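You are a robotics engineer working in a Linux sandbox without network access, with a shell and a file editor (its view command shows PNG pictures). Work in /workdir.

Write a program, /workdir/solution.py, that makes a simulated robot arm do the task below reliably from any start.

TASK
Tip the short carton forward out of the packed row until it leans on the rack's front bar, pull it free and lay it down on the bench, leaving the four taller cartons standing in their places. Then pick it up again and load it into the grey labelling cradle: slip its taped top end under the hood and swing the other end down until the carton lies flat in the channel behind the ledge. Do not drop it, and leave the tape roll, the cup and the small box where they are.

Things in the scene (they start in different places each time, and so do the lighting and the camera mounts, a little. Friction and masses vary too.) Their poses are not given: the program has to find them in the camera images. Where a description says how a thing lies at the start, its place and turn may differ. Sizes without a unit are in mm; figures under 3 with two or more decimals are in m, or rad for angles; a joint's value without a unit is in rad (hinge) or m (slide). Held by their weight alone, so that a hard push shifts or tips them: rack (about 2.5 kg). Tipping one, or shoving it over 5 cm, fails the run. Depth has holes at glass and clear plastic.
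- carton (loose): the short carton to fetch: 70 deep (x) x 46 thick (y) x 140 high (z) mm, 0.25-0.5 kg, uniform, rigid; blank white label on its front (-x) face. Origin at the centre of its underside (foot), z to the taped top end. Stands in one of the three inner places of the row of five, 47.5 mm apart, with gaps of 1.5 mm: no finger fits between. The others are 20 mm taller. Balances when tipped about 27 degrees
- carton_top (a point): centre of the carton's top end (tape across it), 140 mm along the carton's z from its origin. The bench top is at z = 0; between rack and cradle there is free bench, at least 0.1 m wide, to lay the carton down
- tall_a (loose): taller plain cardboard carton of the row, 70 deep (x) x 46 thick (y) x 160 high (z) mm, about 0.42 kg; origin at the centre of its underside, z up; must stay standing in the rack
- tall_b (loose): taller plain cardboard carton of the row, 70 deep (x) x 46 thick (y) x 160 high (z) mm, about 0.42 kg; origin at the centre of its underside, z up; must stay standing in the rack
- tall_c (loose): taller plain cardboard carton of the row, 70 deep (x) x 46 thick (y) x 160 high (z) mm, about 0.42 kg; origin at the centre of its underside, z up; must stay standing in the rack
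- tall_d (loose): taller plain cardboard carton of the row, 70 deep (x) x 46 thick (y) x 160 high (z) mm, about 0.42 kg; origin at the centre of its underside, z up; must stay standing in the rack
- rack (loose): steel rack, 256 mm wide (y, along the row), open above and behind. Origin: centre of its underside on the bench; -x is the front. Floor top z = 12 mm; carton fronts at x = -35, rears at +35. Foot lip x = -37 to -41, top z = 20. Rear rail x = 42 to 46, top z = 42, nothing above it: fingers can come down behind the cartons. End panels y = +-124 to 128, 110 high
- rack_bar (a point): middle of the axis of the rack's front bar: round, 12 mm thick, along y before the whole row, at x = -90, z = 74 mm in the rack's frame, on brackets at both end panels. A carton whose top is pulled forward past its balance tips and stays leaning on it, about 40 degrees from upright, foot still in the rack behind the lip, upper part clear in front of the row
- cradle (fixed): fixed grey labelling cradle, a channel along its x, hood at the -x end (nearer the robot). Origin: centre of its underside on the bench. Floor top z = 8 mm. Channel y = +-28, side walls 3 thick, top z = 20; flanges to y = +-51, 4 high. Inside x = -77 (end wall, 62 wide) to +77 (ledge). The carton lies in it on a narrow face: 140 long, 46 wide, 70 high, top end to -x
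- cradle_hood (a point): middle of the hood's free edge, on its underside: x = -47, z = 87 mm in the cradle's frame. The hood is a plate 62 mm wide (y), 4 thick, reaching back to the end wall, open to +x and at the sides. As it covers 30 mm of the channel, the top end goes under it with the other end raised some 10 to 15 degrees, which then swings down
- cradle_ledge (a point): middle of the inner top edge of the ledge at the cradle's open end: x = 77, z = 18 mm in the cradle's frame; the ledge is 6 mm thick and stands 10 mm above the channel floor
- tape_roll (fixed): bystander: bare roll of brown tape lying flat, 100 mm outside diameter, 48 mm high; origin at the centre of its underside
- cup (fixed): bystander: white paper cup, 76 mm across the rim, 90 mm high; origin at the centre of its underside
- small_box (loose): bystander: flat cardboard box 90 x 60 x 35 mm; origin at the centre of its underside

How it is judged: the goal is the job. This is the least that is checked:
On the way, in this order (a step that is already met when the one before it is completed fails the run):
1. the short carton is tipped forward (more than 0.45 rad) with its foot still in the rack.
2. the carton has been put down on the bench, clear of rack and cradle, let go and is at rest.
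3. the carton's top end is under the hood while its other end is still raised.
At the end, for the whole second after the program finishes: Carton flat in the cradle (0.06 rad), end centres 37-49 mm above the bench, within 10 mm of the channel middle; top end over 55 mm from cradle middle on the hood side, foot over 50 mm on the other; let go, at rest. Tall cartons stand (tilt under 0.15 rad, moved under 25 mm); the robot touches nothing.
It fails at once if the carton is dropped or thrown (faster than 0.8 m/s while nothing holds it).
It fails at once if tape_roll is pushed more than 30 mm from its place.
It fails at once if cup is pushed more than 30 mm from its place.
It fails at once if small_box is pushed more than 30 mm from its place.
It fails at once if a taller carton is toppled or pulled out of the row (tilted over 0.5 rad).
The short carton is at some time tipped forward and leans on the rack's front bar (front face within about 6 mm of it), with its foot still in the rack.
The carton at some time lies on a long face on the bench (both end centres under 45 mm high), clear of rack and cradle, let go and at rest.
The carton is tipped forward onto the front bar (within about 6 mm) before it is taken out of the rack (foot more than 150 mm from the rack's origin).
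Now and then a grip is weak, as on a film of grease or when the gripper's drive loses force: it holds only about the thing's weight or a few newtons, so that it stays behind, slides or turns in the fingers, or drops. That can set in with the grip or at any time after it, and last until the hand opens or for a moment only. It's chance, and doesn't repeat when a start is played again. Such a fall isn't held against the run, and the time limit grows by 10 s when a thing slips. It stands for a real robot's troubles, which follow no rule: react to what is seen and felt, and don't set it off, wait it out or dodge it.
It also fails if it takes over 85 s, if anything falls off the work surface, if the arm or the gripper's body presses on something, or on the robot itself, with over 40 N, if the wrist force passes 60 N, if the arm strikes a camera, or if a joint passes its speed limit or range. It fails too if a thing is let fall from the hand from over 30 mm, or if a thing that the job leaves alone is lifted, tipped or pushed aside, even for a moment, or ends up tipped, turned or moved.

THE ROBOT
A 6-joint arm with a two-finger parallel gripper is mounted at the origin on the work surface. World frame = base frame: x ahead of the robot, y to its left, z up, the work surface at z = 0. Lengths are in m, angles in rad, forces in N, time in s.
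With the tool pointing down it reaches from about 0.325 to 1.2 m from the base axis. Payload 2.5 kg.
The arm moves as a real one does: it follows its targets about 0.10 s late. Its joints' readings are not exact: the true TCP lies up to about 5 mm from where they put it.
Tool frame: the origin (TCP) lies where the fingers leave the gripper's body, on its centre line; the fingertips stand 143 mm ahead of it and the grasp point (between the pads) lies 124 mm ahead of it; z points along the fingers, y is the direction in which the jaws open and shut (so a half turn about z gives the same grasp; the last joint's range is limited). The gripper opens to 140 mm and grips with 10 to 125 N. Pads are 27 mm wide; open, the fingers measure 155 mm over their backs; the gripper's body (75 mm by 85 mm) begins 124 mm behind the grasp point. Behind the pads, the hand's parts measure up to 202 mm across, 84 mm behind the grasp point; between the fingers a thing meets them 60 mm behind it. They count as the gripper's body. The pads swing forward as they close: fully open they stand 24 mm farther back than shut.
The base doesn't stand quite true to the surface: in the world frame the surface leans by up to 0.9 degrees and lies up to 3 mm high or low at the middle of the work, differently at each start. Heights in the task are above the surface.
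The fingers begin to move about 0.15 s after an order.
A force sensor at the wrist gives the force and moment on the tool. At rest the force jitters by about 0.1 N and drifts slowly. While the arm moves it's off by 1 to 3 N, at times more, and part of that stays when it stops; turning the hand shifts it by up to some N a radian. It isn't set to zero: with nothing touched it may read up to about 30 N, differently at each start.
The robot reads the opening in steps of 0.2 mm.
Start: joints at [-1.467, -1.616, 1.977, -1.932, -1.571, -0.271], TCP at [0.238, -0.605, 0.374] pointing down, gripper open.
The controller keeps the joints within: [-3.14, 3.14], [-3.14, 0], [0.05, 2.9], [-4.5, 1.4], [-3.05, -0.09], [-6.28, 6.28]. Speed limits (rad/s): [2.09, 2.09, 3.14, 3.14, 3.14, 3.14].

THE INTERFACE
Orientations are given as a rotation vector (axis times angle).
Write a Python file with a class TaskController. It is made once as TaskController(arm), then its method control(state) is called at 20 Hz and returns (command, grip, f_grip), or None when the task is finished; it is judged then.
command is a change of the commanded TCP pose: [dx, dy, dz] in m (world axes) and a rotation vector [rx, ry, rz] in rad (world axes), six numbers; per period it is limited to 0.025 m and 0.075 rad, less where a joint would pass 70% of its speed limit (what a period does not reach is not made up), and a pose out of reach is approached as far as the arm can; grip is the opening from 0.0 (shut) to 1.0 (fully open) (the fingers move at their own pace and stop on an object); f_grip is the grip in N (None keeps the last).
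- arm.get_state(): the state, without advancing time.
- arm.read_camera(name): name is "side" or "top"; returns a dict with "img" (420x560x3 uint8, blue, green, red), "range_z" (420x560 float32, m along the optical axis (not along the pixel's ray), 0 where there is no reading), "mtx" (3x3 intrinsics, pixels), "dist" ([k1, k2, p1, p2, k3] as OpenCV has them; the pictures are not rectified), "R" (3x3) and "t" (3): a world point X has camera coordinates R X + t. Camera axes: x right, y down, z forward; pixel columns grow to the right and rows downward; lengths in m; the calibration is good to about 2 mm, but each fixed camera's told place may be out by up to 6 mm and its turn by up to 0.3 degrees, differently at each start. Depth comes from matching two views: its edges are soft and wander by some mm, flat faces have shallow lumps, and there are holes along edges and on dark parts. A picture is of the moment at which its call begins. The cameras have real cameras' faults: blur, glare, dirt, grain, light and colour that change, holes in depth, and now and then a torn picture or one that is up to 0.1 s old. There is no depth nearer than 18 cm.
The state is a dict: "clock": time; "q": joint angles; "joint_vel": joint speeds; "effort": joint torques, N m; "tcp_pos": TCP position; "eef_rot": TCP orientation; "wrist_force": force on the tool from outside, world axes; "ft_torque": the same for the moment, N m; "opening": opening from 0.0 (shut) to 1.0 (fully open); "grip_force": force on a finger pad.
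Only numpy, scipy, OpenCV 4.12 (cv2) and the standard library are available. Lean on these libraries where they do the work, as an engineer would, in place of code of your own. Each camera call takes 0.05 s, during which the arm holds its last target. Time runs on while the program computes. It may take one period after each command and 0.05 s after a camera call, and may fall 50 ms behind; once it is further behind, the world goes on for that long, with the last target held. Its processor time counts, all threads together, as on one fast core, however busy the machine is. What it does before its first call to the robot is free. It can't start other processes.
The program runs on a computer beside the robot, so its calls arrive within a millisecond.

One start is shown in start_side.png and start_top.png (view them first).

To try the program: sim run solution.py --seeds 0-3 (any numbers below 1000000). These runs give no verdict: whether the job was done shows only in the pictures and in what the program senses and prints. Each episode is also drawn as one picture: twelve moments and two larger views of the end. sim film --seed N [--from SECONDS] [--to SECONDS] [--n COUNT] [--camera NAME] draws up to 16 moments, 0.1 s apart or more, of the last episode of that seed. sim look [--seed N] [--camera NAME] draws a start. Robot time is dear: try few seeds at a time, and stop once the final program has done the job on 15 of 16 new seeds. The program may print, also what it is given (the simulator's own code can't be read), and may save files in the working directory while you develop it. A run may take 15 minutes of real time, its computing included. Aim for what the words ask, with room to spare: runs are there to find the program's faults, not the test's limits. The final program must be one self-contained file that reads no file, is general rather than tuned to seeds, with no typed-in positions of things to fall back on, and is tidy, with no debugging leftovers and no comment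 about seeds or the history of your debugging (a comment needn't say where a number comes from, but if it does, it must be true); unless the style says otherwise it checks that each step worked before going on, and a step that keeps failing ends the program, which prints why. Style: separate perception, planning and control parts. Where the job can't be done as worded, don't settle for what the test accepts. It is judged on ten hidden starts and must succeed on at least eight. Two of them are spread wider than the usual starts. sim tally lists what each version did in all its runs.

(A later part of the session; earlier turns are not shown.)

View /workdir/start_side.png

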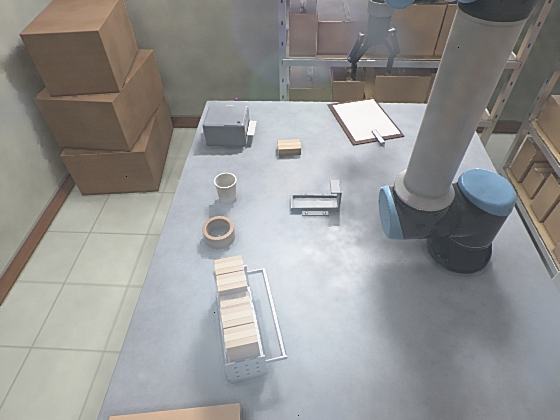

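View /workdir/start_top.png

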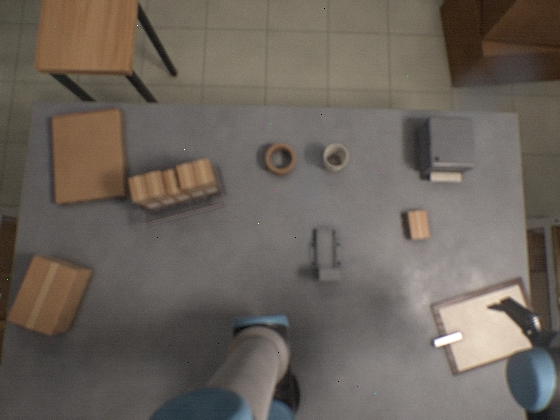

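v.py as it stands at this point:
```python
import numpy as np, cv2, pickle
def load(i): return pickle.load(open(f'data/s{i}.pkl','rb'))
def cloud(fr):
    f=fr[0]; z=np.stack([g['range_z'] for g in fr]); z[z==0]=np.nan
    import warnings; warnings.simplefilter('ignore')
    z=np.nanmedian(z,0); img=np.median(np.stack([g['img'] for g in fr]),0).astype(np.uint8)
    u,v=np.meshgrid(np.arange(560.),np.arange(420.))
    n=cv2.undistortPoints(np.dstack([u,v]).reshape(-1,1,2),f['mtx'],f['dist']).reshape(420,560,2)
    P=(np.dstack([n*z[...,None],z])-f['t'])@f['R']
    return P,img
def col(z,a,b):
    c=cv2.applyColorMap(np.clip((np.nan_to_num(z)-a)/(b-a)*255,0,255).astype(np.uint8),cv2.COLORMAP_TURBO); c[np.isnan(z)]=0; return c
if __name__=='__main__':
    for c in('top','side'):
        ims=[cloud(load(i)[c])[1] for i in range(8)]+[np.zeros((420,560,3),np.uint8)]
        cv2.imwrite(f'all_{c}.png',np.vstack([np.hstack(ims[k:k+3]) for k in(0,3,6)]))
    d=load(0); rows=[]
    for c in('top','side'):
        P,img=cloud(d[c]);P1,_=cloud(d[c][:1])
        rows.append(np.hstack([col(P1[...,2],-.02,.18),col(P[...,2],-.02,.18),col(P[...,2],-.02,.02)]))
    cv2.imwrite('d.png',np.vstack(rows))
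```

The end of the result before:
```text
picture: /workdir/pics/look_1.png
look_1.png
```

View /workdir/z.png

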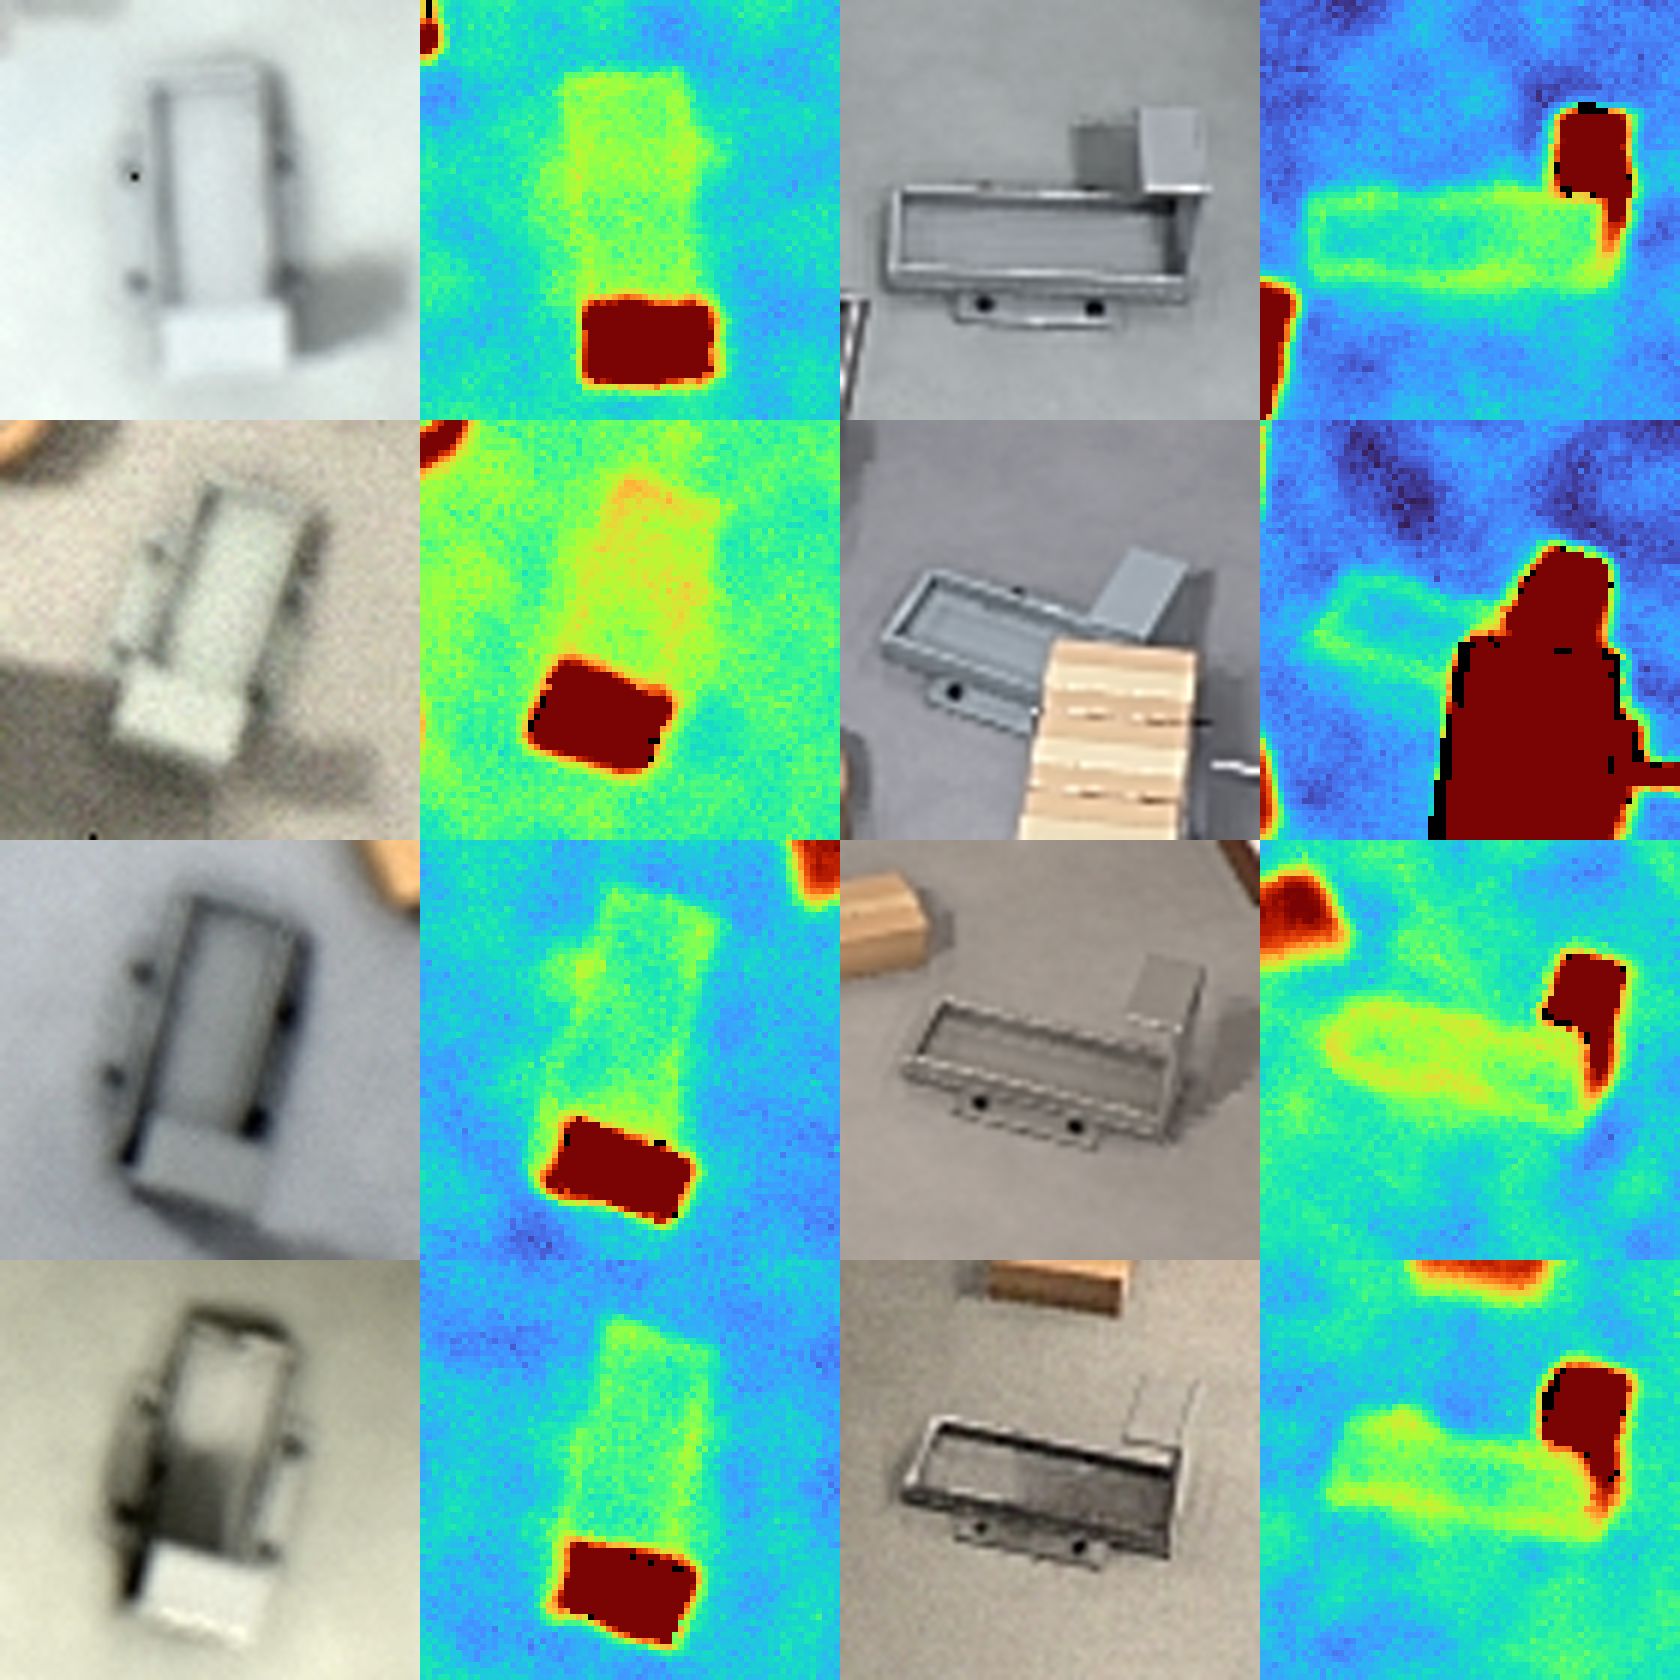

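```bash
cd /workdir; mkdir -p src; cat > src/a_head.py <<'E'
"""Fetch the short carton from the rack, lay it down, and load it into the labelling cradle.

Parts: known geometry, perception (box models fitted to depth), planning (grasps, places
and paths), control (arm motions and touch) and the task sequence that ties them together.
Poses are 4x4 matrices in the bench frame: the world frame levelled to the bench top.
"""
import itertools

import cv2
import numpy as np
from scipy import ndimage
from scipy.optimize import least_squares
from scipy.spatial import cKDTree
from scipy.spatial.transform import Rotation

cv2.setNumThreads(1)

# ======================================================================================
# Geometry
# ======================================================================================

X, Y, Z = np.eye(3)
DEG = np.pi / 180


def box(x, y, z):
    """Lower and upper corner, in m, of the box spanning three ranges given in mm."""
    return np.array([x, y, z], float).T / 1000


# The carton's frame here has its origin at the carton's centre, z to the taped end.
CARTON = box((-35, 35), (-23, 23), (-70, 70))
HALF = CARTON[1]
CORNERS = np.array(list(itertools.product(*CARTON.T)))

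SLOT_PITCH = 0.0475
RACK_FLOOR = 0.012
ROW_TOP = 0.172
LIP_EDGE = np.array([-0.037, 0.0, 0.020])
LEAN = 40 * DEG
RACK_FRAME = [box((-41, 46), (-128, 128), (0, 12)), box((-96, -84), (-128, 128), (68, 80)),
              box((-41, 46), (124, 128), (0, 110)), box((-41, 46), (-128, -124), (0, 110))]

CHANNEL_FLOOR = 0.008
CHANNEL_HALF_WIDTH = 0.028
CHANNEL_HALF_LENGTH = 0.077
HOOD_EDGE = -0.047
HOOD = box((-81, -47), (-31, 31), (87, 91))
CRADLE = [HOOD, box((-81, -77), (-31, 31), (0, 87)), box((-77, 77), (-28, 28), (0, 8)),
          box((-77, 83), (28, 31), (0, 20)), box((-77, 83), (-31, -28), (0, 20)),
          box((77, 83), (-28, 28), (0, 18)), box((-42, 42), (-51, 51), (0, 4))]

# The hand's frame is the tool frame moved to the grasp point.
GRASP_AHEAD = 0.124
TIP_AHEAD = 0.019
PAD_HALF_WIDTH = 0.0135
FINGER_THICKNESS = 0.0075
FULL_OPENING = 0.140


class TaskFailure(Exception):
    """A step cannot be completed; the message says why."""


def pose(position=(0, 0, 0), rotation=np.eye(3)):
    result = np.eye(4)
    result[:3, :3], result[:3, 3] = rotation, position
    return result


def shift(x=0.0, y=0.0, z=0.0):
    return pose((x, y, z))


def turn(rotvec, about=(0, 0, 0)):
    """Rotation about an axis through a point."""
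    rotation = cv2.Rodrigues(np.asarray(rotvec, float))[0]
    return pose(about - rotation @ np.asarray(about, float), rotation)


def flat_pose(x, y, yaw):
    return shift(x, y) @ turn(yaw * Z)


def inverse(frame):
    return pose(-frame[:3, :3].T @ frame[:3, 3], frame[:3, :3].T)


def apply(frame, points):
    return np.asarray(points) @ frame[:3, :3].T + frame[:3, 3]


def heading(vector):
    return np.arctan2(vector[1], vector[0])


def rotation_between(a, b):
    """Rotation vector that turns pose a into pose b."""
    return Rotation.from_matrix(b[:3, :3] @ a[:3, :3].T).as_rotvec()


def separation(a, b):
    """Distance and angle between two poses."""
    return np.linalg.norm(a[:3, 3] - b[:3, 3]), np.linalg.norm(rotation_between(a, b))


def tall_cartons(short_slot):
    return [box((-35, 35), (-23.75, 23.75), (12, 172)) + slot * SLOT_PITCH * Y
            for slot in range(-2, 3) if slot != short_slot]


def racked_carton(slot, tilt):
    """Pose in the rack's frame of the carton tipped forward, its foot held by the lip."""
    edge_x = max(-HALF[0], LIP_EDGE[0] + (LIP_EDGE[2] - RACK_FLOOR) * np.tan(tilt))
    return shift(edge_x, slot * SLOT_PITCH, RACK_FLOOR) @ turn(-tilt * Y) @ shift(HALF[0], 0, HALF[2])


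E
cat > src/b_perc.py <<'E'
# ======================================================================================
# Perception
# ======================================================================================

def in_reach(points):
    """Which points lie ahead of the robot, clear of its shoulder and within its reach."""
    radius = np.hypot(points[..., 0], points[..., 1])
    return (points[..., 0] > 0.15) & (radius > 0.3) & (radius < 1.15)


def levelling(normal, point):
    """The frame change that lays the plane through a point onto z = 0."""
    return shift(z=-point[2]) @ turn(np.cross(normal, Z), point)


class Camera:
    """A fixed depth camera, levelled to the bench top as it sees it."""

    def __init__(self, arm, name):
        self.arm, self.name = arm, name
        frame = arm.read_camera(name)
        self.matrix, self.distortion = np.array(frame["mtx"]), np.array(frame["dist"])
        self.pose = inverse(pose(frame["t"], frame["R"]))
        rows, columns = frame["range_z"].shape
        pixels = np.dstack(np.meshgrid(np.arange(columns), np.arange(rows))).astype(np.float32)
        plane = cv2.undistortPoints(pixels.reshape(-1, 1, 2), self.matrix, self.distortion)
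        self.rays = np.dstack([plane.reshape(rows, columns, 2), np.ones((rows, columns), np.float32)])
        self.capture(5)
        self.bench_normal, self.bench_point = self._fit_bench()
        self.pose = levelling(self.bench_normal, self.bench_point) @ self.pose
        self.backdrop = self.bench_depth()

    def capture(self, count):
        """Take the per-pixel median of several depth pictures; holes become NaN."""
        stack = np.sort([self.arm.read_camera(self.name)["range_z"] for _ in range(count)], axis=0)
        valid = (stack > 0).sum(axis=0)
        middle = np.minimum(count - valid + valid // 2, count - 1)
        self.depth = np.take_along_axis(stack, middle[None], axis=0)[0]
        self.depth[2 * valid < count] = np.nan

    def points(self):
        return apply(self.pose.astype(np.float32), self.rays * self.depth[..., None])

    def bench_depth(self):
        return (self.pose[2, 3] / np.maximum(-self.rays @ self.pose[2, :3], 0.05)).astype(np.float32)

    def _fit_bench(self):
        points = self.points()[::3, ::3].reshape(-1, 3)
        points = points[in_reach(points) & (np.abs(points[:, 2]) < 0.035)]
        inliers = points
        for tolerance in (0.012, 0.006, 0.004, 0.004):
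            centre = inliers.mean(axis=0, dtype=float)
            normal = np.linalg.svd(inliers - centre, full_matrices=False)[2][2]
            inliers = points[np.abs((points - centre) @ normal) < tolerance]
        return normal * np.sign(normal[2]), centre

    def window(self, points, margin):
        """The part of the picture that holds the points, widened by a margin in pixels."""
        local = apply(inverse(self.pose), points)
        pixels = cv2.projectPoints(local, np.zeros(3), np.zeros(3), self.matrix, self.distortion)[0][:, 0]
        size = np.array(self.depth.shape[::-1])
        low = np.clip(pixels.min(axis=0) - margin, 0, size - 2).astype(int)
        high = np.clip(pixels.max(axis=0) + margin, low + 2, size).astype(int)
        return np.s_[low[1]:high[1], low[0]:high[0]]

    def render(self, boxes, frame, window):
        """Depth picture of boxes at a pose, in front of the backdrop."""
        view = (inverse(frame) @ self.pose).astype(np.float32)
        reciprocal = 1 / (np.tensordot(view[:3, :3], self.rays[window], (1, 2)) + np.float32(1e-12))
        depth = self.backdrop[window]
        for corners in boxes:
            low, high = (corners - view[:3, 3]).astype(np.float32)[..., None, None] * reciprocal
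            enter, leave = np.minimum(low, high).max(axis=0), np.maximum(low, high).min(axis=0)
            depth = np.where((enter < leave) & (enter < depth), enter, depth)
        return depth


class ModelFit:
    """Compares a model made of boxes with the cameras' last depth pictures."""

    STEP = np.array([0.002, 0.002, 0.002, 0.03, 0.03, 0.03])
    SATURATION = 0.02

    def __init__(self, cameras, boxes, guesses, margin=8):
        corners = np.array([c for b in boxes for c in itertools.product(*b.T)])
        points = np.vstack([apply(guess, corners) for guess in guesses])
        self.boxes = boxes
        self.views = [(camera, camera.window(points, margin)) for camera in cameras]

    def residuals(self, frame, boxes=None):
        parts = []
        for camera, window in self.views:
            model = camera.render(self.boxes if boxes is None else boxes, frame, window)
            error = cv2.GaussianBlur(model, (0, 0), 0.7) - camera.depth[window]
            error = np.tanh(cv2.patchNaNs(error, 0) / self.SATURATION)
            parts.append(cv2.GaussianBlur(error, (0, 0), 1.2)[::2, ::2].ravel())
        return np.concatenate(parts).astype(float)

    def cost(self, frame, boxes=None):
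        return np.sum(self.residuals(frame, boxes) ** 2)

    def support(self, frame):
        """Share of the mismatch with the backdrop that the model explains where it shows."""
        without, with_model = self.residuals(frame, []), self.residuals(frame)
        shows = np.abs(without - with_model) > 0.05
        return 1 - (np.sum(with_model[shows] ** 2) + 1) / (np.sum(without[shows] ** 2) + 1)

    def refine(self, guess, freedoms):
        """Best pose near a guess. Freedoms: 0-2 along and 3-5 about the model's own axes."""
        basis = np.diag(self.STEP)[list(freedoms)]

        def moved(steps):
            change = steps @ basis
            return guess @ pose(change[:3]) @ turn(change[3:])

        def residuals(steps):
            return self.residuals(moved(steps))

        def jacobian(steps):
            # Differences over a whole pixel, as the rendering is not smooth below that.
            return np.column_stack([(residuals(steps + unit) - residuals(steps - unit)) / 2
                                    for unit in np.eye(len(steps))])

        start = np.zeros(len(basis))
        return moved(least_squares(residuals, start, jacobian, x_scale=4.0, ftol=2e-3, max_nfev=14).x)


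ON_BENCH = (0, 1, 5)
IN_PLANE = (0, 2, 4)
FREE = range(6)


def blobs(points, mask, least):
    """Point sets of the connected parts of a mask that have at least so many pixels."""
    labels, _ = ndimage.label(mask)
    parts = (points[part][labels[part] == k + 1] for k, part in enumerate(ndimage.find_objects(labels)))
    return [part for part in parts if len(part) >= least]


def footprint(points):
    """Centre, length, width and heading of the long side of the points' bounding rectangle."""
    centre, (a, b), angle = cv2.minAreaRect(np.ascontiguousarray(points[:, :2], np.float32))
    return np.array(centre), max(a, b), min(a, b), (angle + (0 if a > b else 90)) * DEG


def full_rack(slot):
    return RACK_FRAME + tall_cartons(slot) + [CARTON + racked_carton(slot, 0)[:3, 3]]


def find_rack(top):
    """Pose of the rack: a row-sized block at the cartons' height, with the bar before it."""
    points = top.points()
    found = []
    for blob in blobs(points, in_reach(points) & (np.abs(points[..., 2] - ROW_TOP + 0.01) < 0.03), 400):
        centre, length, width, along = footprint(blob)
        if abs(length - 5 * SLOT_PITCH) < 0.04 and abs(width - 2 * HALF[0]) < 0.03:
            guesses = [flat_pose(*centre, along + side * np.pi / 2) for side in (1, -1)]
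            fit = ModelFit([top], RACK_FRAME + tall_cartons(None), guesses)
            best = min(guesses, key=fit.cost)
            found.append((fit.support(best), best))
    if not found:
        raise TaskFailure("the rack is not to be seen")
    return max(found, key=lambda item: item[0])[1]


def find_cradle(top):
    """Pose of the cradle: a hood-sized plate at the hood's height, with the channel beside it."""
    points = top.points()
    found = []
    for blob in blobs(points, in_reach(points) & (np.abs(points[..., 2] - HOOD[1, 2]) < 0.015), 50):
        centre, length, width, _ = footprint(blob)
        if 0.04 < length < 0.085 and 0.015 < width < 0.05:
            guesses = [flat_pose(*centre, yaw) @ shift(-HOOD[:, 0].mean())
                       for yaw in heading(centre) + np.arange(-96, 97, 8) * DEG]
            fit = ModelFit([top], CRADLE, guesses)
            best = min(guesses, key=fit.cost)
            found.append((fit.support(best), best))
    support, best = max(found, key=lambda item: item[0], default=(0, None))
    if support < 0.4:
        raise TaskFailure("the cradle is not to be seen")
    return best


E
cat > t1.py <<'E'
import time
exec(open('src/a_head.py').read()+open('src/b_perc.py').read())
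from v import load,col
np.set_printoptions(precision=1,suppress=True,linewidth=150)
class Arm:
    def __init__(s,d): s.d=d; s.i=0
    def read_camera(s,n): s.i+=1; return s.d[n][s.i%len(s.d[n])]
def sh(T): return np.r_[T[:3,3]*1000,heading(T[:3,0])/DEG]
if __name__=='__main__':
  for i in range(8):
    t=time.process_time(); a=Arm(load(i)); top,side=Camera(a,'top'),Camera(a,'side')
    r=find_rack(top); c=find_cradle(top)
    f=ModelFit([top,side],full_rack(0),[r]); cs=[f.cost(r,full_rack(k)) for k in(-1,0,1)]; slot=np.argmin(cs)-1
    print(i,'n',top.bench_normal[:2]/DEG,side.bench_normal[:2]/DEG,top.bench_point*1e3,side.bench_point*1e3,'slot',np.array(cs))
    for nm,m,g in(('rack',full_rack(slot),r),('crad',CRADLE,c)):
        o=[]
        for cam in(top,side):
            f=ModelFit([cam],m,[g]); T=f.refine(g,ON_BENCH); o.append((sh(T),round(f.support(T),2)))
        print('  ',nm,sh(g),*o[0],'side-top',o[1][0]-o[0][0],o[1][1])
    print('   t',time.process_time()-t)
E
OMP_NUM_THREADS=1 OPENBLAS_NUM_THREADS=1 python3 t1.py
```

```text
0 n [ 0.1 -0.5] [ 0.3 -0.6] [526.8 -15.2   2.8] [556.4 130.8  -1.7] slot [736.7 891.3 909.7]
   rack [671.8 118.2   0.   -1.9] [670.6 115.1   0.   -2.9] 0.9 side-top [-9.  -1.9  0.   0.3] 0.92
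   crad [ 479.2 -119.     0.     0. ] [ 479.  -117.1    0.     2.5] 0.89 side-top [-4.9  0.9  0.   1.2] 0.87
   t 0.19775050800000005
1 n [ 0.8 -0.2] [0.8 0.2] [523.2 -10.9   4.8] [550.4 131.9  -8.1] slot [602.9 743.9 750.2]
   rack [622.  168.1   0.   15.9] [620.9 165.8   0.   16.6] 0.89 side-top [  5.3 -14.7   0.   -0.3] 0.92
   crad [ 546.  -162.1    0.    -2.3] [ 545.9 -164.2    0.    -5.7] 0.9 side-top [  5.1 -19.9   0.   -3.7] 0.89
   t 0.1834977419999999
2 n [-0.3 -0.6] [-0.4 -0.7] [530.   -3.4   8.6] [561.6 128.   -3.1] slot [476.5 461.5 292.1]
   rack [569.1 119.1   0.   -1.4] [567.  115.1   0.   -1.3] 0.9 side-top [ 2.2  2.8  0.  -0.2] 0.93
   crad [ 626.7 -138.8    0.   -19.7] [ 627.7 -137.7    0.   -16.5] 0.9 side-top [ 2.9  1.3  0.  -2.7] 0.88
   t 0.139704551
3 n [-0.8 -0. ] [-0.8  0.1] [541.1 -32.4   0.3] [581.8 115.9   4. ] slot [313.5 519.2 525.5]
   rack [454.5 258.3   0.    8.1] [454.2 256.    0.    9.2] 0.92 side-top [ 0.3  6.1  0.  -0.6] 0.91
   crad [ 419.9 -320.5    0.    -9. ] [ 418.9 -323.6    0.   -15.3] 0.89 side-top [2.8 4.4 0.  2.2] 0.88
   t 0.14159677299999995
4 n [0.7 0.2] [0.7 0. ] [528.7 -41.4  -2.6] [570.  104.9  -0. ] slot [637.  450.7 669.7]
   rack [515.9 317.7   0.   -2.8] [513.6 309.6   0.   -1.6] 0.9 side-top [2.3 2.7 0.  0.3] 0.94
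   crad [ 466.5 -284.3    0.   -17.2] [ 467.9 -279.9    0.   -14.7] 0.91 side-top [5.  1.2 0.  0.4] 0.86
   t 0.17342600200000002
5 n [ 0.1 -0.7] [-0.  -0.8] [530.  -19.6  -2. ] [559.1 121.    0.5] slot [419.6 603.7 626.3]
   rack [582.4 233.5   0.    3.1] [578.4 229.9   0.    2.9] 0.9 side-top [ 1.3 -0.3  0.  -0. ] 0.94
   crad [ 466.9 -140.4    0.   -16.7] [ 466.5 -143.5    0.   -19.1] 0.92 side-top [ 3.6 -2.1  0.  -0. ] 0.88
   t 0.14279467499999998
6 n [0.6 0.1] [ 0.4 -0. ] [525.6 -26.9   1.5] [562.  124.7   3.6] slot [406.1 568.8 580.1]
   rack [661.9  81.5   0.    4.9] [659.3  79.8   0.    4.9] 0.91 side-top [ 2.9  3.5  0.  -0.8] 0.92
   crad [ 593.  -158.8    0.    -7.8] [ 592.2 -159.7    0.    -9.1] 0.89 side-top [3.5 5.1 0.  0.8] 0.85
   t 0.13329917400000002
7 n [-0.5 -0.6] [-0.4 -0.6] [538.6 -37.    4.6] [570.4 123.    4.6] slot [470.  461.1 275. ]
   rack [470.2 247.2   0.    1.5] [470.2 241.8   0.    2. ] 0.9 side-top [ 2.6  5.6  0.  -0.3] 0.93
   crad [ 400.4 -241.4    0.     3.9] [ 401.7 -238.6    0.     4.8] 0.92 side-top [ 2.2  1.9  0.  -0.7] 0.87
   t 0.15069434399999992
```

```bash
cd /workdir; cat > src/d_ctrl.py <<'E'
# ======================================================================================
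# Control
# ======================================================================================

PERIOD = 0.05


class Robot:
    """Motions of the hand in the bench frame. Each is a generator that yields one command a period."""

    def __init__(self, state, bench):
        self.state = state
        self.bench = bench
        self.commanded = self._tool()
        self.opening, self.grip_force = FULL_OPENING, 40.0

    def _tool(self):
        return pose(self.state["tcp_pos"]) @ turn(self.state["eef_rot"])

    @property
    def hand(self):
        return inverse(self.bench) @ self._tool() @ shift(z=GRASP_AHEAD)

    @property
    def target(self):
        return inverse(self.bench) @ self.commanded @ shift(z=GRASP_AHEAD)

    @property
    def force(self):
        return np.asarray(self.state["wrist_force"]) @ self.bench[:3, :3]

    @property
    def gap(self):
        return self.state["opening"] * FULL_OPENING

    def command(self, hand):
        tool = self.bench @ hand @ shift(z=-GRASP_AHEAD)
        change = np.r_[tool[:3, 3] - self.commanded[:3, 3], rotation_between(self.commanded, tool)]
        self.commanded = tool
        return change, self.opening / FULL_OPENING, self.grip_force

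    def wait(self, seconds):
        for _ in range(round(seconds / PERIOD)):
            yield self.command(self.target)

    def move(self, goal, speed=0.35):
        start=self.target
        d,a=separation(start,goal); rv=rotation_between(start,goal)
        T=max(1.5*d/speed,1.5*a/1.1,np.sqrt(6*d/1.0),0.1); n=int(np.ceil(T/PERIOD))
        for k in range(1,n+1):
            u=k/n; s=u*u*(3-2*u)
            yield self.command(pose(start[:3,3]*(1-s)+s*goal[:3,3],turn(s*rv)[:3,:3]@start[:3,:3]))
E
cat > src/x.py <<'E'
import pickle
DOWN=pose(rotation=np.diag([1.,-1,-1]))
class TaskController:
    def __init__(s,arm): s.arm=arm; s.g=s.run(); s.robot=None; s.log=[]; s.tag=''
    def control(s,st):
        if s.robot:
            s.robot.state=st; s.log.append((s.tag,st,s.robot.hand,s.robot.target))
        r=next(s.g,None)
        if r is None: pickle.dump((s.log,s.c),open('data/x.pkl','wb'))
        return r
    def probe(s,d,dist,v,tag):
        r=s.robot; s.tag='w'; yield from r.wait(0.3); f0=r.force; s.tag=tag
        for k in range(int(dist/v/PERIOD)):
            yield r.command(pose(d*v*PERIOD)@r.target)
            if (f0-r.force)@d>4: break
        yield from r.wait(0.3)
        s.tag=''
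        yield from r.move(pose(-d*0.004)@r.target)
    def run(s):
        top,side=Camera(s.arm,'top'),Camera(s.arm,'side')
        c=find_cradle(top); c=s.c=ModelFit([top],CRADLE,[c]).refine(c,ON_BENCH)
        r=s.robot=Robot(s.arm.get_state(),inverse(levelling((top.bench_normal+side.bench_normal)/2,top.bench_point*[1,1,0])))
        r.opening=0
        yield from r.move(c@shift(0.04,0,0.25)@DOWN)
        yield from r.move(c@shift(0.04,0,0.019+0.022)@DOWN)
        yield from s.probe(-Z,0.03,0.012,'z')
        yield from s.probe(c[:3,1],0.035,0.012,'y+')
        yield from s.probe(-c[:3,1],0.05,0.02,'y-')
        yield from r.move(pose(c[:3,1]*0.015)@r.target)
        yield from s.probe(c[:3,0],0.04,0.012,'x')
        yield from r.move(shift(z=0.1)@r.target)
E
cat src/a_head.py src/b_perc.py src/d_ctrl.py src/x.py > exp.py; sim run exp.py --seeds 1
cat > t2.py <<'E'
import pickle,numpy as np
np.set_printoptions(precision=2,suppress=True,linewidth=170)
log,c=pickle.load(open('data/x.pkl','rb')); ci=np.linalg.inv(c); f0=log[0][1]['wrist_force']
for i,(tag,st,h,t) in enumerate(log):
    end=tag not in('','w') and log[min(i+12,len(log)-1)][0]!=tag
    if end or i%6==0: print('%.2f'%st['clock'],tag,(ci@h)[:3,3]*1e3,(ci@t)[:3,3]*1e3,ci[:3,:3]@(st['wrist_force']-f0),st['ft_torque'],'%.3f %.1f'%(st['opening'],st['grip_force']))
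print(st['q'],st['tcp_pos'],st['eef_rot'])
E
python3 t2.py
```

```text
seed 1: ran (16.55 s)
  peaks (forces smoothed over 0.04 s; joint_speed as a share of its limit): {'wrist_N': 49.8, 'joint_speed': 0.29}
seed 1 drawn, picture: /workdir/pics/film_9_1.png
1 run
0.65  [-263.93 -470.65  246.44] [-263.59 -470.11  246.44] [0. 0. 0.] [0.   0.02 0.02] 1.000 0.0
0.95  [-254.34 -455.83  246.51] [-247.13 -444.62  246.63] [-0.16 -0.43 -0.21] [-0.07  0.07  0.01] 0.661 0.0
1.25  [-223.71 -408.58  246.9 ] [-211.13 -388.88  247.06] [-0.15 -0.06  0.24] [-0.05  0.06 -0.01] 0.127 0.0
1.55  [-178.12 -338.31  247.55] [-162.3  -313.26  247.63] [-0.34  0.97  0.44] [-0.02  0.03 -0.04] 0.000 0.0
1.85  [-124.42 -255.17  248.11] [-107.33 -228.14  248.27] [1.06 1.41 4.04] [ 0.01  0.02 -0.06] 0.000 0.0
2.15  [ -69.25 -169.71  248.76] [ -52.92 -143.88  248.91] [ 0.65  3.24 -0.54] [ 0.03 -0.01 -0.09] 0.000 0.0
2.45  [-19.3  -92.21 249.35] [ -5.76 -70.86 249.46] [ 0.43 -0.59  0.72] [ 0.04 -0.02 -0.12] 0.000 0.0
2.75  [ 18.77 -33.02 249.78] [ 27.44 -19.44 249.85] [0.48 0.87 1.99] [ 0.06 -0.05 -0.12] 0.000 0.0
3.05  [ 38.32  -2.58 249.98] [ 40.  -0. 250.] [ 0.77  0.8  -0.46] [ 0.09 -0.08 -0.14] 0.000 0.0
3.35  [ 40.33  -0.16 231.64] [ 40.    -0.   214.75] [-0.86 -0.29  0.7 ] [-0.02  0.01 -0.13] 0.000 0.0
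3.65  [ 40.31  -0.14 163.98] [ 40.    -0.   138.69] [ 0.61  1.06 -1.83] [-0.02  0.01 -0.14] 0.000 0.0
3.95  [40.04 -0.02 86.15] [40.   -0.   66.34] [-1.7   0.09 -3.71] [-0.02  0.01 -0.14] 0.000 0.0
4.25 w [39.64  0.15 42.71] [40. -0. 41.] [ 0.4   0.22 -1.45] [-0.02  0.01 -0.13] 0.000 0.0
4.55 z [40.    0.   40.96] [40.  -0.  40.4] [0.27 1.01 0.35] [-0.01  0.02 -0.14] 0.000 0.0
4.85 z [40.   -0.   37.92] [40.  -0.  36.8] [0.62 1.15 0.3 ] [-0.02  0.01 -0.13] 0.000 0.0
5.15 z [40.   -0.   34.32] [40.  -0.  33.2] [0.42 0.81 0.54] [-0.02  0.   -0.13] 0.000 0.0
5.25 z [40.    0.   33.12] [40. -0. 32.] [ 0.19  1.19 -0.29] [-0.02  0.01 -0.13] 0.000 0.0
5.30 z [40.    0.   32.52] [40.  -0.  31.4] [0.33 0.7  0.33] [-0.02  0.   -0.14] 0.000 0.0
5.35 z [40.   -0.   31.92] [40.  -0.  30.8] [0.25 0.66 0.25] [-0.02  0.01 -0.13] 0.000 0.0
5.40 z [40.   -0.   31.32] [40.  -0.  30.2] [0.21 0.64 0.07] [-0.02  0.01 -0.14] 0.000 0.0
5.45 z [40.   -0.   30.72] [40.  -0.  29.6] [0.39 0.85 0.14] [-0.02  0.01 -0.15] 0.000 0.0
5.50 z [40.03 -0.03 30.16] [40. -0. 29.] [-7.42  2.43 18.59] [ 1.    2.75 -0.12] 0.000 9.0
5.55 z [40.12 -0.15 30.04] [40. -0. 29.] [-19.96   7.88  41.54] [ 3.34  7.08 -0.12] 0.000 20.3
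5.60 z [40.14 -0.16 30.03] [40. -0. 29.] [-22.49   8.85  45.28] [ 3.73  7.87 -0.13] 0.000 22.4
5.65 z [40.15 -0.16 30.04] [40. -0. 29.] [-22.45   8.64  44.6 ] [ 3.67  7.85 -0.13] 0.000 22.1
5.70 z [40.15 -0.16 30.04] [40. -0. 29.] [-22.07   8.48  43.85] [ 3.61  7.76 -0.14] 0.000 21.7
5.75 z [40.15 -0.15 30.05] [40. -0. 29.] [-21.95   8.57  43.49] [ 3.58  7.72 -0.13] 0.000 21.5
5.80 z [40.15 -0.15 30.05] [40. -0. 29.] [-21.91   8.41  43.43] [ 3.57  7.68 -0.13] 0.000 21.4
6.05 w [40.03  0.   32.3 ] [40. -0. 33.] [0.54 0.66 0.75] [-0.02  0.   -0.14] 0.000 0.0
6.35 y+ [40.01  0.05 33.01] [40.   0.6 33. ] [ 0.22  0.61 -0.12] [-0.05  0.01 -0.13] 0.000 0.0
6.65 y+ [40.    3.08 33.  ] [40.   4.2 33. ] [0.38 0.69 0.08] [-0.02  0.01 -0.13] 0.000 0.0
6.70 y+ [40.    3.68 33.  ] [40.   4.8 33. ] [-0.01  0.21  0.32] [-0.01  0.01 -0.13] 0.000 0.0
6.75 y+ [40.    4.28 33.  ] [40.   5.4 33. ] [0.56 0.96 0.29] [-0.02  0.01 -0.13] 0.000 0.0
6.80 y+ [40.    4.88 33.  ] [40.  6. 33.] [ 0.05  1.09 -0.5 ] [-0.02  0.01 -0.14] 0.000 0.0
6.85 y+ [40.    5.48 33.  ] [40.   6.6 33. ] [ 0.33  1.14 -0.1 ] [-0.02  0.01 -0.13] 0.000 0.0
6.90 y+ [40.    6.01 33.01] [40.   7.2 33. ] [ 0.4  -3.03 -1.55] [-1.44  0.14 -0.14] -0.000 2.0
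6.95 y+ [40.01  6.3  33.04] [40.   7.8 33. ] [ 0.85 -7.58 -4.84] [-3.14  0.1  -0.17] -0.000 4.3
7.00 y+ [40.01  6.55 33.06] [40.   7.8 33. ] [  1.73 -11.91  -7.76] [-4.69  0.01 -0.17] -0.000 6.5
7.05 y+ [40.01  6.64 33.06] [40.   7.8 33. ] [  2.22 -13.75  -8.98] [-5.3   0.01 -0.17] -0.000 7.3
7.10 y+ [40.01  6.67 33.06] [40.   7.8 33. ] [  1.96 -14.05  -8.81] [-5.4   0.06 -0.17] -0.000 7.4
7.15 y+ [40.01  6.67 33.06] [40.   7.8 33. ] [  1.92 -14.03  -8.55] [-5.4   0.08 -0.18] -0.000 7.4
7.20 y+ [40.01  6.67 33.06] [40.   7.8 33. ] [  1.76 -14.07  -8.48] [-5.37  0.11 -0.18] -0.000 7.4
7.25 y+ [40.01  6.66 33.06] [40.   7.8 33. ] [  1.67 -13.95  -8.43] [-5.36  0.11 -0.17] -0.000 7.4
7.55 w [40.01  4.03 33.  ] [40.   3.8 33. ] [0.18 0.52 0.19] [-0.04  0.01 -0.14] -0.000 0.0
7.85 y- [39.99  3.35 32.99] [40.   1.8 33. ] [-0.13  1.5   0.1 ] [ 0.02  0.   -0.13] -0.000 0.0
8.15 y- [40.   -2.33 33.  ] [40.  -4.2 33. ] [0.63 0.66 0.34] [-0.02  0.   -0.14] -0.000 0.0
8.45 y- [40.   -8.33 33.  ] [ 40.  -10.2  33. ] [ 0.67  1.13 -0.11] [-0.02  0.02 -0.13] -0.000 0.0
8.75 y- [ 40.   -14.33  33.  ] [ 40.  -16.2  33. ] [0.6  0.95 0.16] [-0.02  0.01 -0.13] -0.000 0.0
9.05 y- [ 40.   -20.33  33.  ] [ 40.  -22.2  33. ] [ 0.7   0.95 -0.24] [-0.02  0.02 -0.14] -0.000 0.0
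9.35 y- [ 40.   -26.33  33.  ] [ 40.  -28.2  33. ] [0.13 0.66 0.2 ] [-0.03  0.01 -0.13] -0.000 0.0
9.60 y- [ 40.   -31.33  33.  ] [ 40.  -33.2  33. ] [0.18 1.38 0.44] [-0.02  0.01 -0.13] -0.000 0.0
9.65 y- [ 40.   -32.33  33.  ] [ 40.  -34.2  33. ] [0.51 0.69 0.16] [-0.02  0.01 -0.13] -0.000 0.0
9.70 y- [ 40.   -33.33  33.  ] [ 40.  -35.2  33. ] [0.63 0.93 0.51] [-0.02  0.02 -0.13] -0.000 0.0
9.75 y- [ 40.   -34.33  33.  ] [ 40.  -36.2  33. ] [0.35 1.04 0.66] [-0.03 -0.   -0.13] -0.000 0.0
9.80 y- [ 40.   -35.33  33.  ] [ 40.  -37.2  33. ] [0.22 2.26 0.95] [ 0.65 -0.04 -0.18] -0.000 1.1
9.85 y- [ 39.98 -35.91  32.91] [ 40.  -38.2  33. ] [ 0.19 12.05  5.41] [ 3.88 -0.35 -0.33] -0.000 5.6
9.90 y- [ 39.98 -36.32  32.85] [ 40.  -38.2  33. ] [-0.56 19.17 10.1 ] [ 6.51 -0.27 -0.44] -0.000 9.4
9.95 y- [ 39.97 -36.48  32.82] [ 40.  -38.2  33. ] [-1.15 22.37 12.4 ] [ 7.56 -0.19 -0.49] -0.000 10.9
10.00 y- [ 39.97 -36.52  32.82] [ 40.  -38.2  33. ] [-0.91 23.05 12.52] [ 7.76 -0.23 -0.49] -0.000 11.1
10.05 y- [ 39.96 -36.52  32.82] [ 40.  -38.2  33. ] [-0.86 23.16 12.52] [ 7.75 -0.28 -0.5 ] -0.000 11.1
10.10 y- [ 39.97 -36.51  32.83] [ 40.  -38.2  33. ] [-0.91 22.97 12.09] [ 7.72 -0.3  -0.49] -0.000 11.1
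10.15 y- [ 39.97 -36.51  32.83] [ 40.  -38.2  33. ] [-0.74 22.88 12.17] [ 7.69 -0.31 -0.5 ] -0.000 11.0
10.25  [ 39.99 -36.23  32.85] [ 40.  -36.2  33. ] [-0.49 19.23 10.65] [ 6.51 -0.25 -0.44] -0.000 9.4
10.55  [ 40.05 -29.42  33.02] [ 40.   -23.09  33.  ] [ 0.43 -0.27 -0.43] [-0.07  0.02 -0.14] -0.000 0.0
10.85 w [ 39.99 -19.21  33.  ] [ 40.  -19.2  33. ] [0.27 1.   0.21] [-0.01  0.   -0.14] -0.000 0.0
11.15 x [ 41.29 -19.19  33.  ] [ 42.4 -19.2  33. ] [ 0.51  0.85 -0.22] [-0.02  0.02 -0.14] -0.000 0.0
11.45 x [ 44.88 -19.2   33.  ] [ 46.  -19.2  33. ] [ 0.46  0.61 -0.08] [-0.02  0.   -0.13] -0.000 0.0
11.75 x [ 48.48 -19.2   33.  ] [ 49.6 -19.2  33. ] [0.46 0.77 0.2 ] [-0.02  0.01 -0.13] -0.000 0.0
12.05 x [ 52.08 -19.2   33.  ] [ 53.2 -19.2  33. ] [0.57 0.71 0.07] [-0.02  0.01 -0.14] -0.000 0.0
12.35 x [ 55.68 -19.2   33.  ] [ 56.8 -19.2  33. ] [0.64 0.72 0.07] [-0.01  0.01 -0.14] -0.000 0.0
12.65 x [ 59.28 -19.2   33.  ] [ 60.4 -19.2  33. ] [0.31 1.07 0.69] [-0.02  0.   -0.13] -0.000 0.0
12.95 x [ 62.88 -19.2   33.  ] [ 64.  -19.2  33. ] [0.36 1.18 0.76] [-0.02  0.   -0.13] -0.000 0.0
13.25 x [ 66.48 -19.2   33.  ] [ 67.6 -19.2  33. ] [0.55 1.27 0.34] [-0.02  0.01 -0.13] -0.000 0.0
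13.55 x [ 70.08 -19.2   33.  ] [ 71.2 -19.2  33. ] [0.3  1.04 0.43] [-0.02  0.   -0.13] -0.000 0.0
13.70 x [ 71.88 -19.2   33.  ] [ 73.  -19.2  33. ] [ 0.19  0.81 -0.31] [-0.02  0.02 -0.13] -0.000 0.0
13.75 x [ 72.48 -19.2   33.  ] [ 73.6 -19.2  33. ] [0.63 0.83 0.29] [-0.01  0.01 -0.14] -0.000 0.0
13.80 x [ 73.08 -19.2   33.  ] [ 74.2 -19.2  33. ] [ 0.47  0.69 -0.05] [-0.02  0.   -0.13] -0.000 0.0
13.85 x [ 73.68 -19.2   33.  ] [ 74.8 -19.2  33. ] [ 0.5   1.14 -0.51] [-0.02  0.01 -0.13] -0.000 0.0
13.90 x [ 74.28 -19.2   33.  ] [ 75.4 -19.2  33. ] [0.47 1.01 0.03] [-0.02  0.01 -0.13] -0.000 0.0
13.95 x [ 74.65 -19.21  32.92] [ 76.  -19.2  33. ] [-9.32  0.94  8.61] [ 0.3   3.3  -0.15] 0.000 4.8
14.00 x [ 74.81 -19.23  32.86] [ 76.  -19.2  33. ] [-17.52   1.76  17.91] [ 0.93  6.23 -0.14] 0.000 9.1
14.05 x [ 74.87 -19.23  32.85] [ 76.  -19.2  33. ] [-20.37   2.08  20.81] [ 1.12  7.21 -0.14] 0.000 10.5
14.10 x [ 74.88 -19.23  32.85] [ 76.  -19.2  33. ] [-21.07   2.06  20.95] [ 1.09  7.35 -0.14] 0.000 10.7
14.15 x [ 74.88 -19.23  32.86] [ 76.  -19.2  33. ] [-20.7    1.84  20.61] [ 1.05  7.33 -0.14] 0.000 10.7
14.20 x [ 74.88 -19.22  32.86] [ 76.  -19.2  33. ] [-20.64   1.91  20.39] [ 1.05  7.29 -0.15] 0.000 10.6
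14.25 x [ 74.88 -19.23  32.86] [ 76.  -19.2  33. ] [-20.63   1.85  20.4 ] [ 1.03  7.27 -0.14] 0.000 10.6
14.45  [ 73.66 -19.24  33.05] [ 72.  -19.2  33. ] [-0.39  1.34 -0.05] [-0.01  0.   -0.14] 0.000 0.0
14.75  [ 71.75 -19.06  49.93] [ 72.   -19.2   64.64] [ 1.    0.78 -1.45] [-0.02  0.01 -0.13] 0.000 0.0
15.05  [ 72.14 -19.26 102.21] [ 72.   -19.2  117.37] [0.45 1.16 0.81] [-0.02  0.02 -0.13] 0.000 0.0
[-0.57 -1.51  2.11 -2.16 -1.58 -0.46] [ 0.62 -0.19  0.25] [ 3.14 -0.17 -0.02]
```

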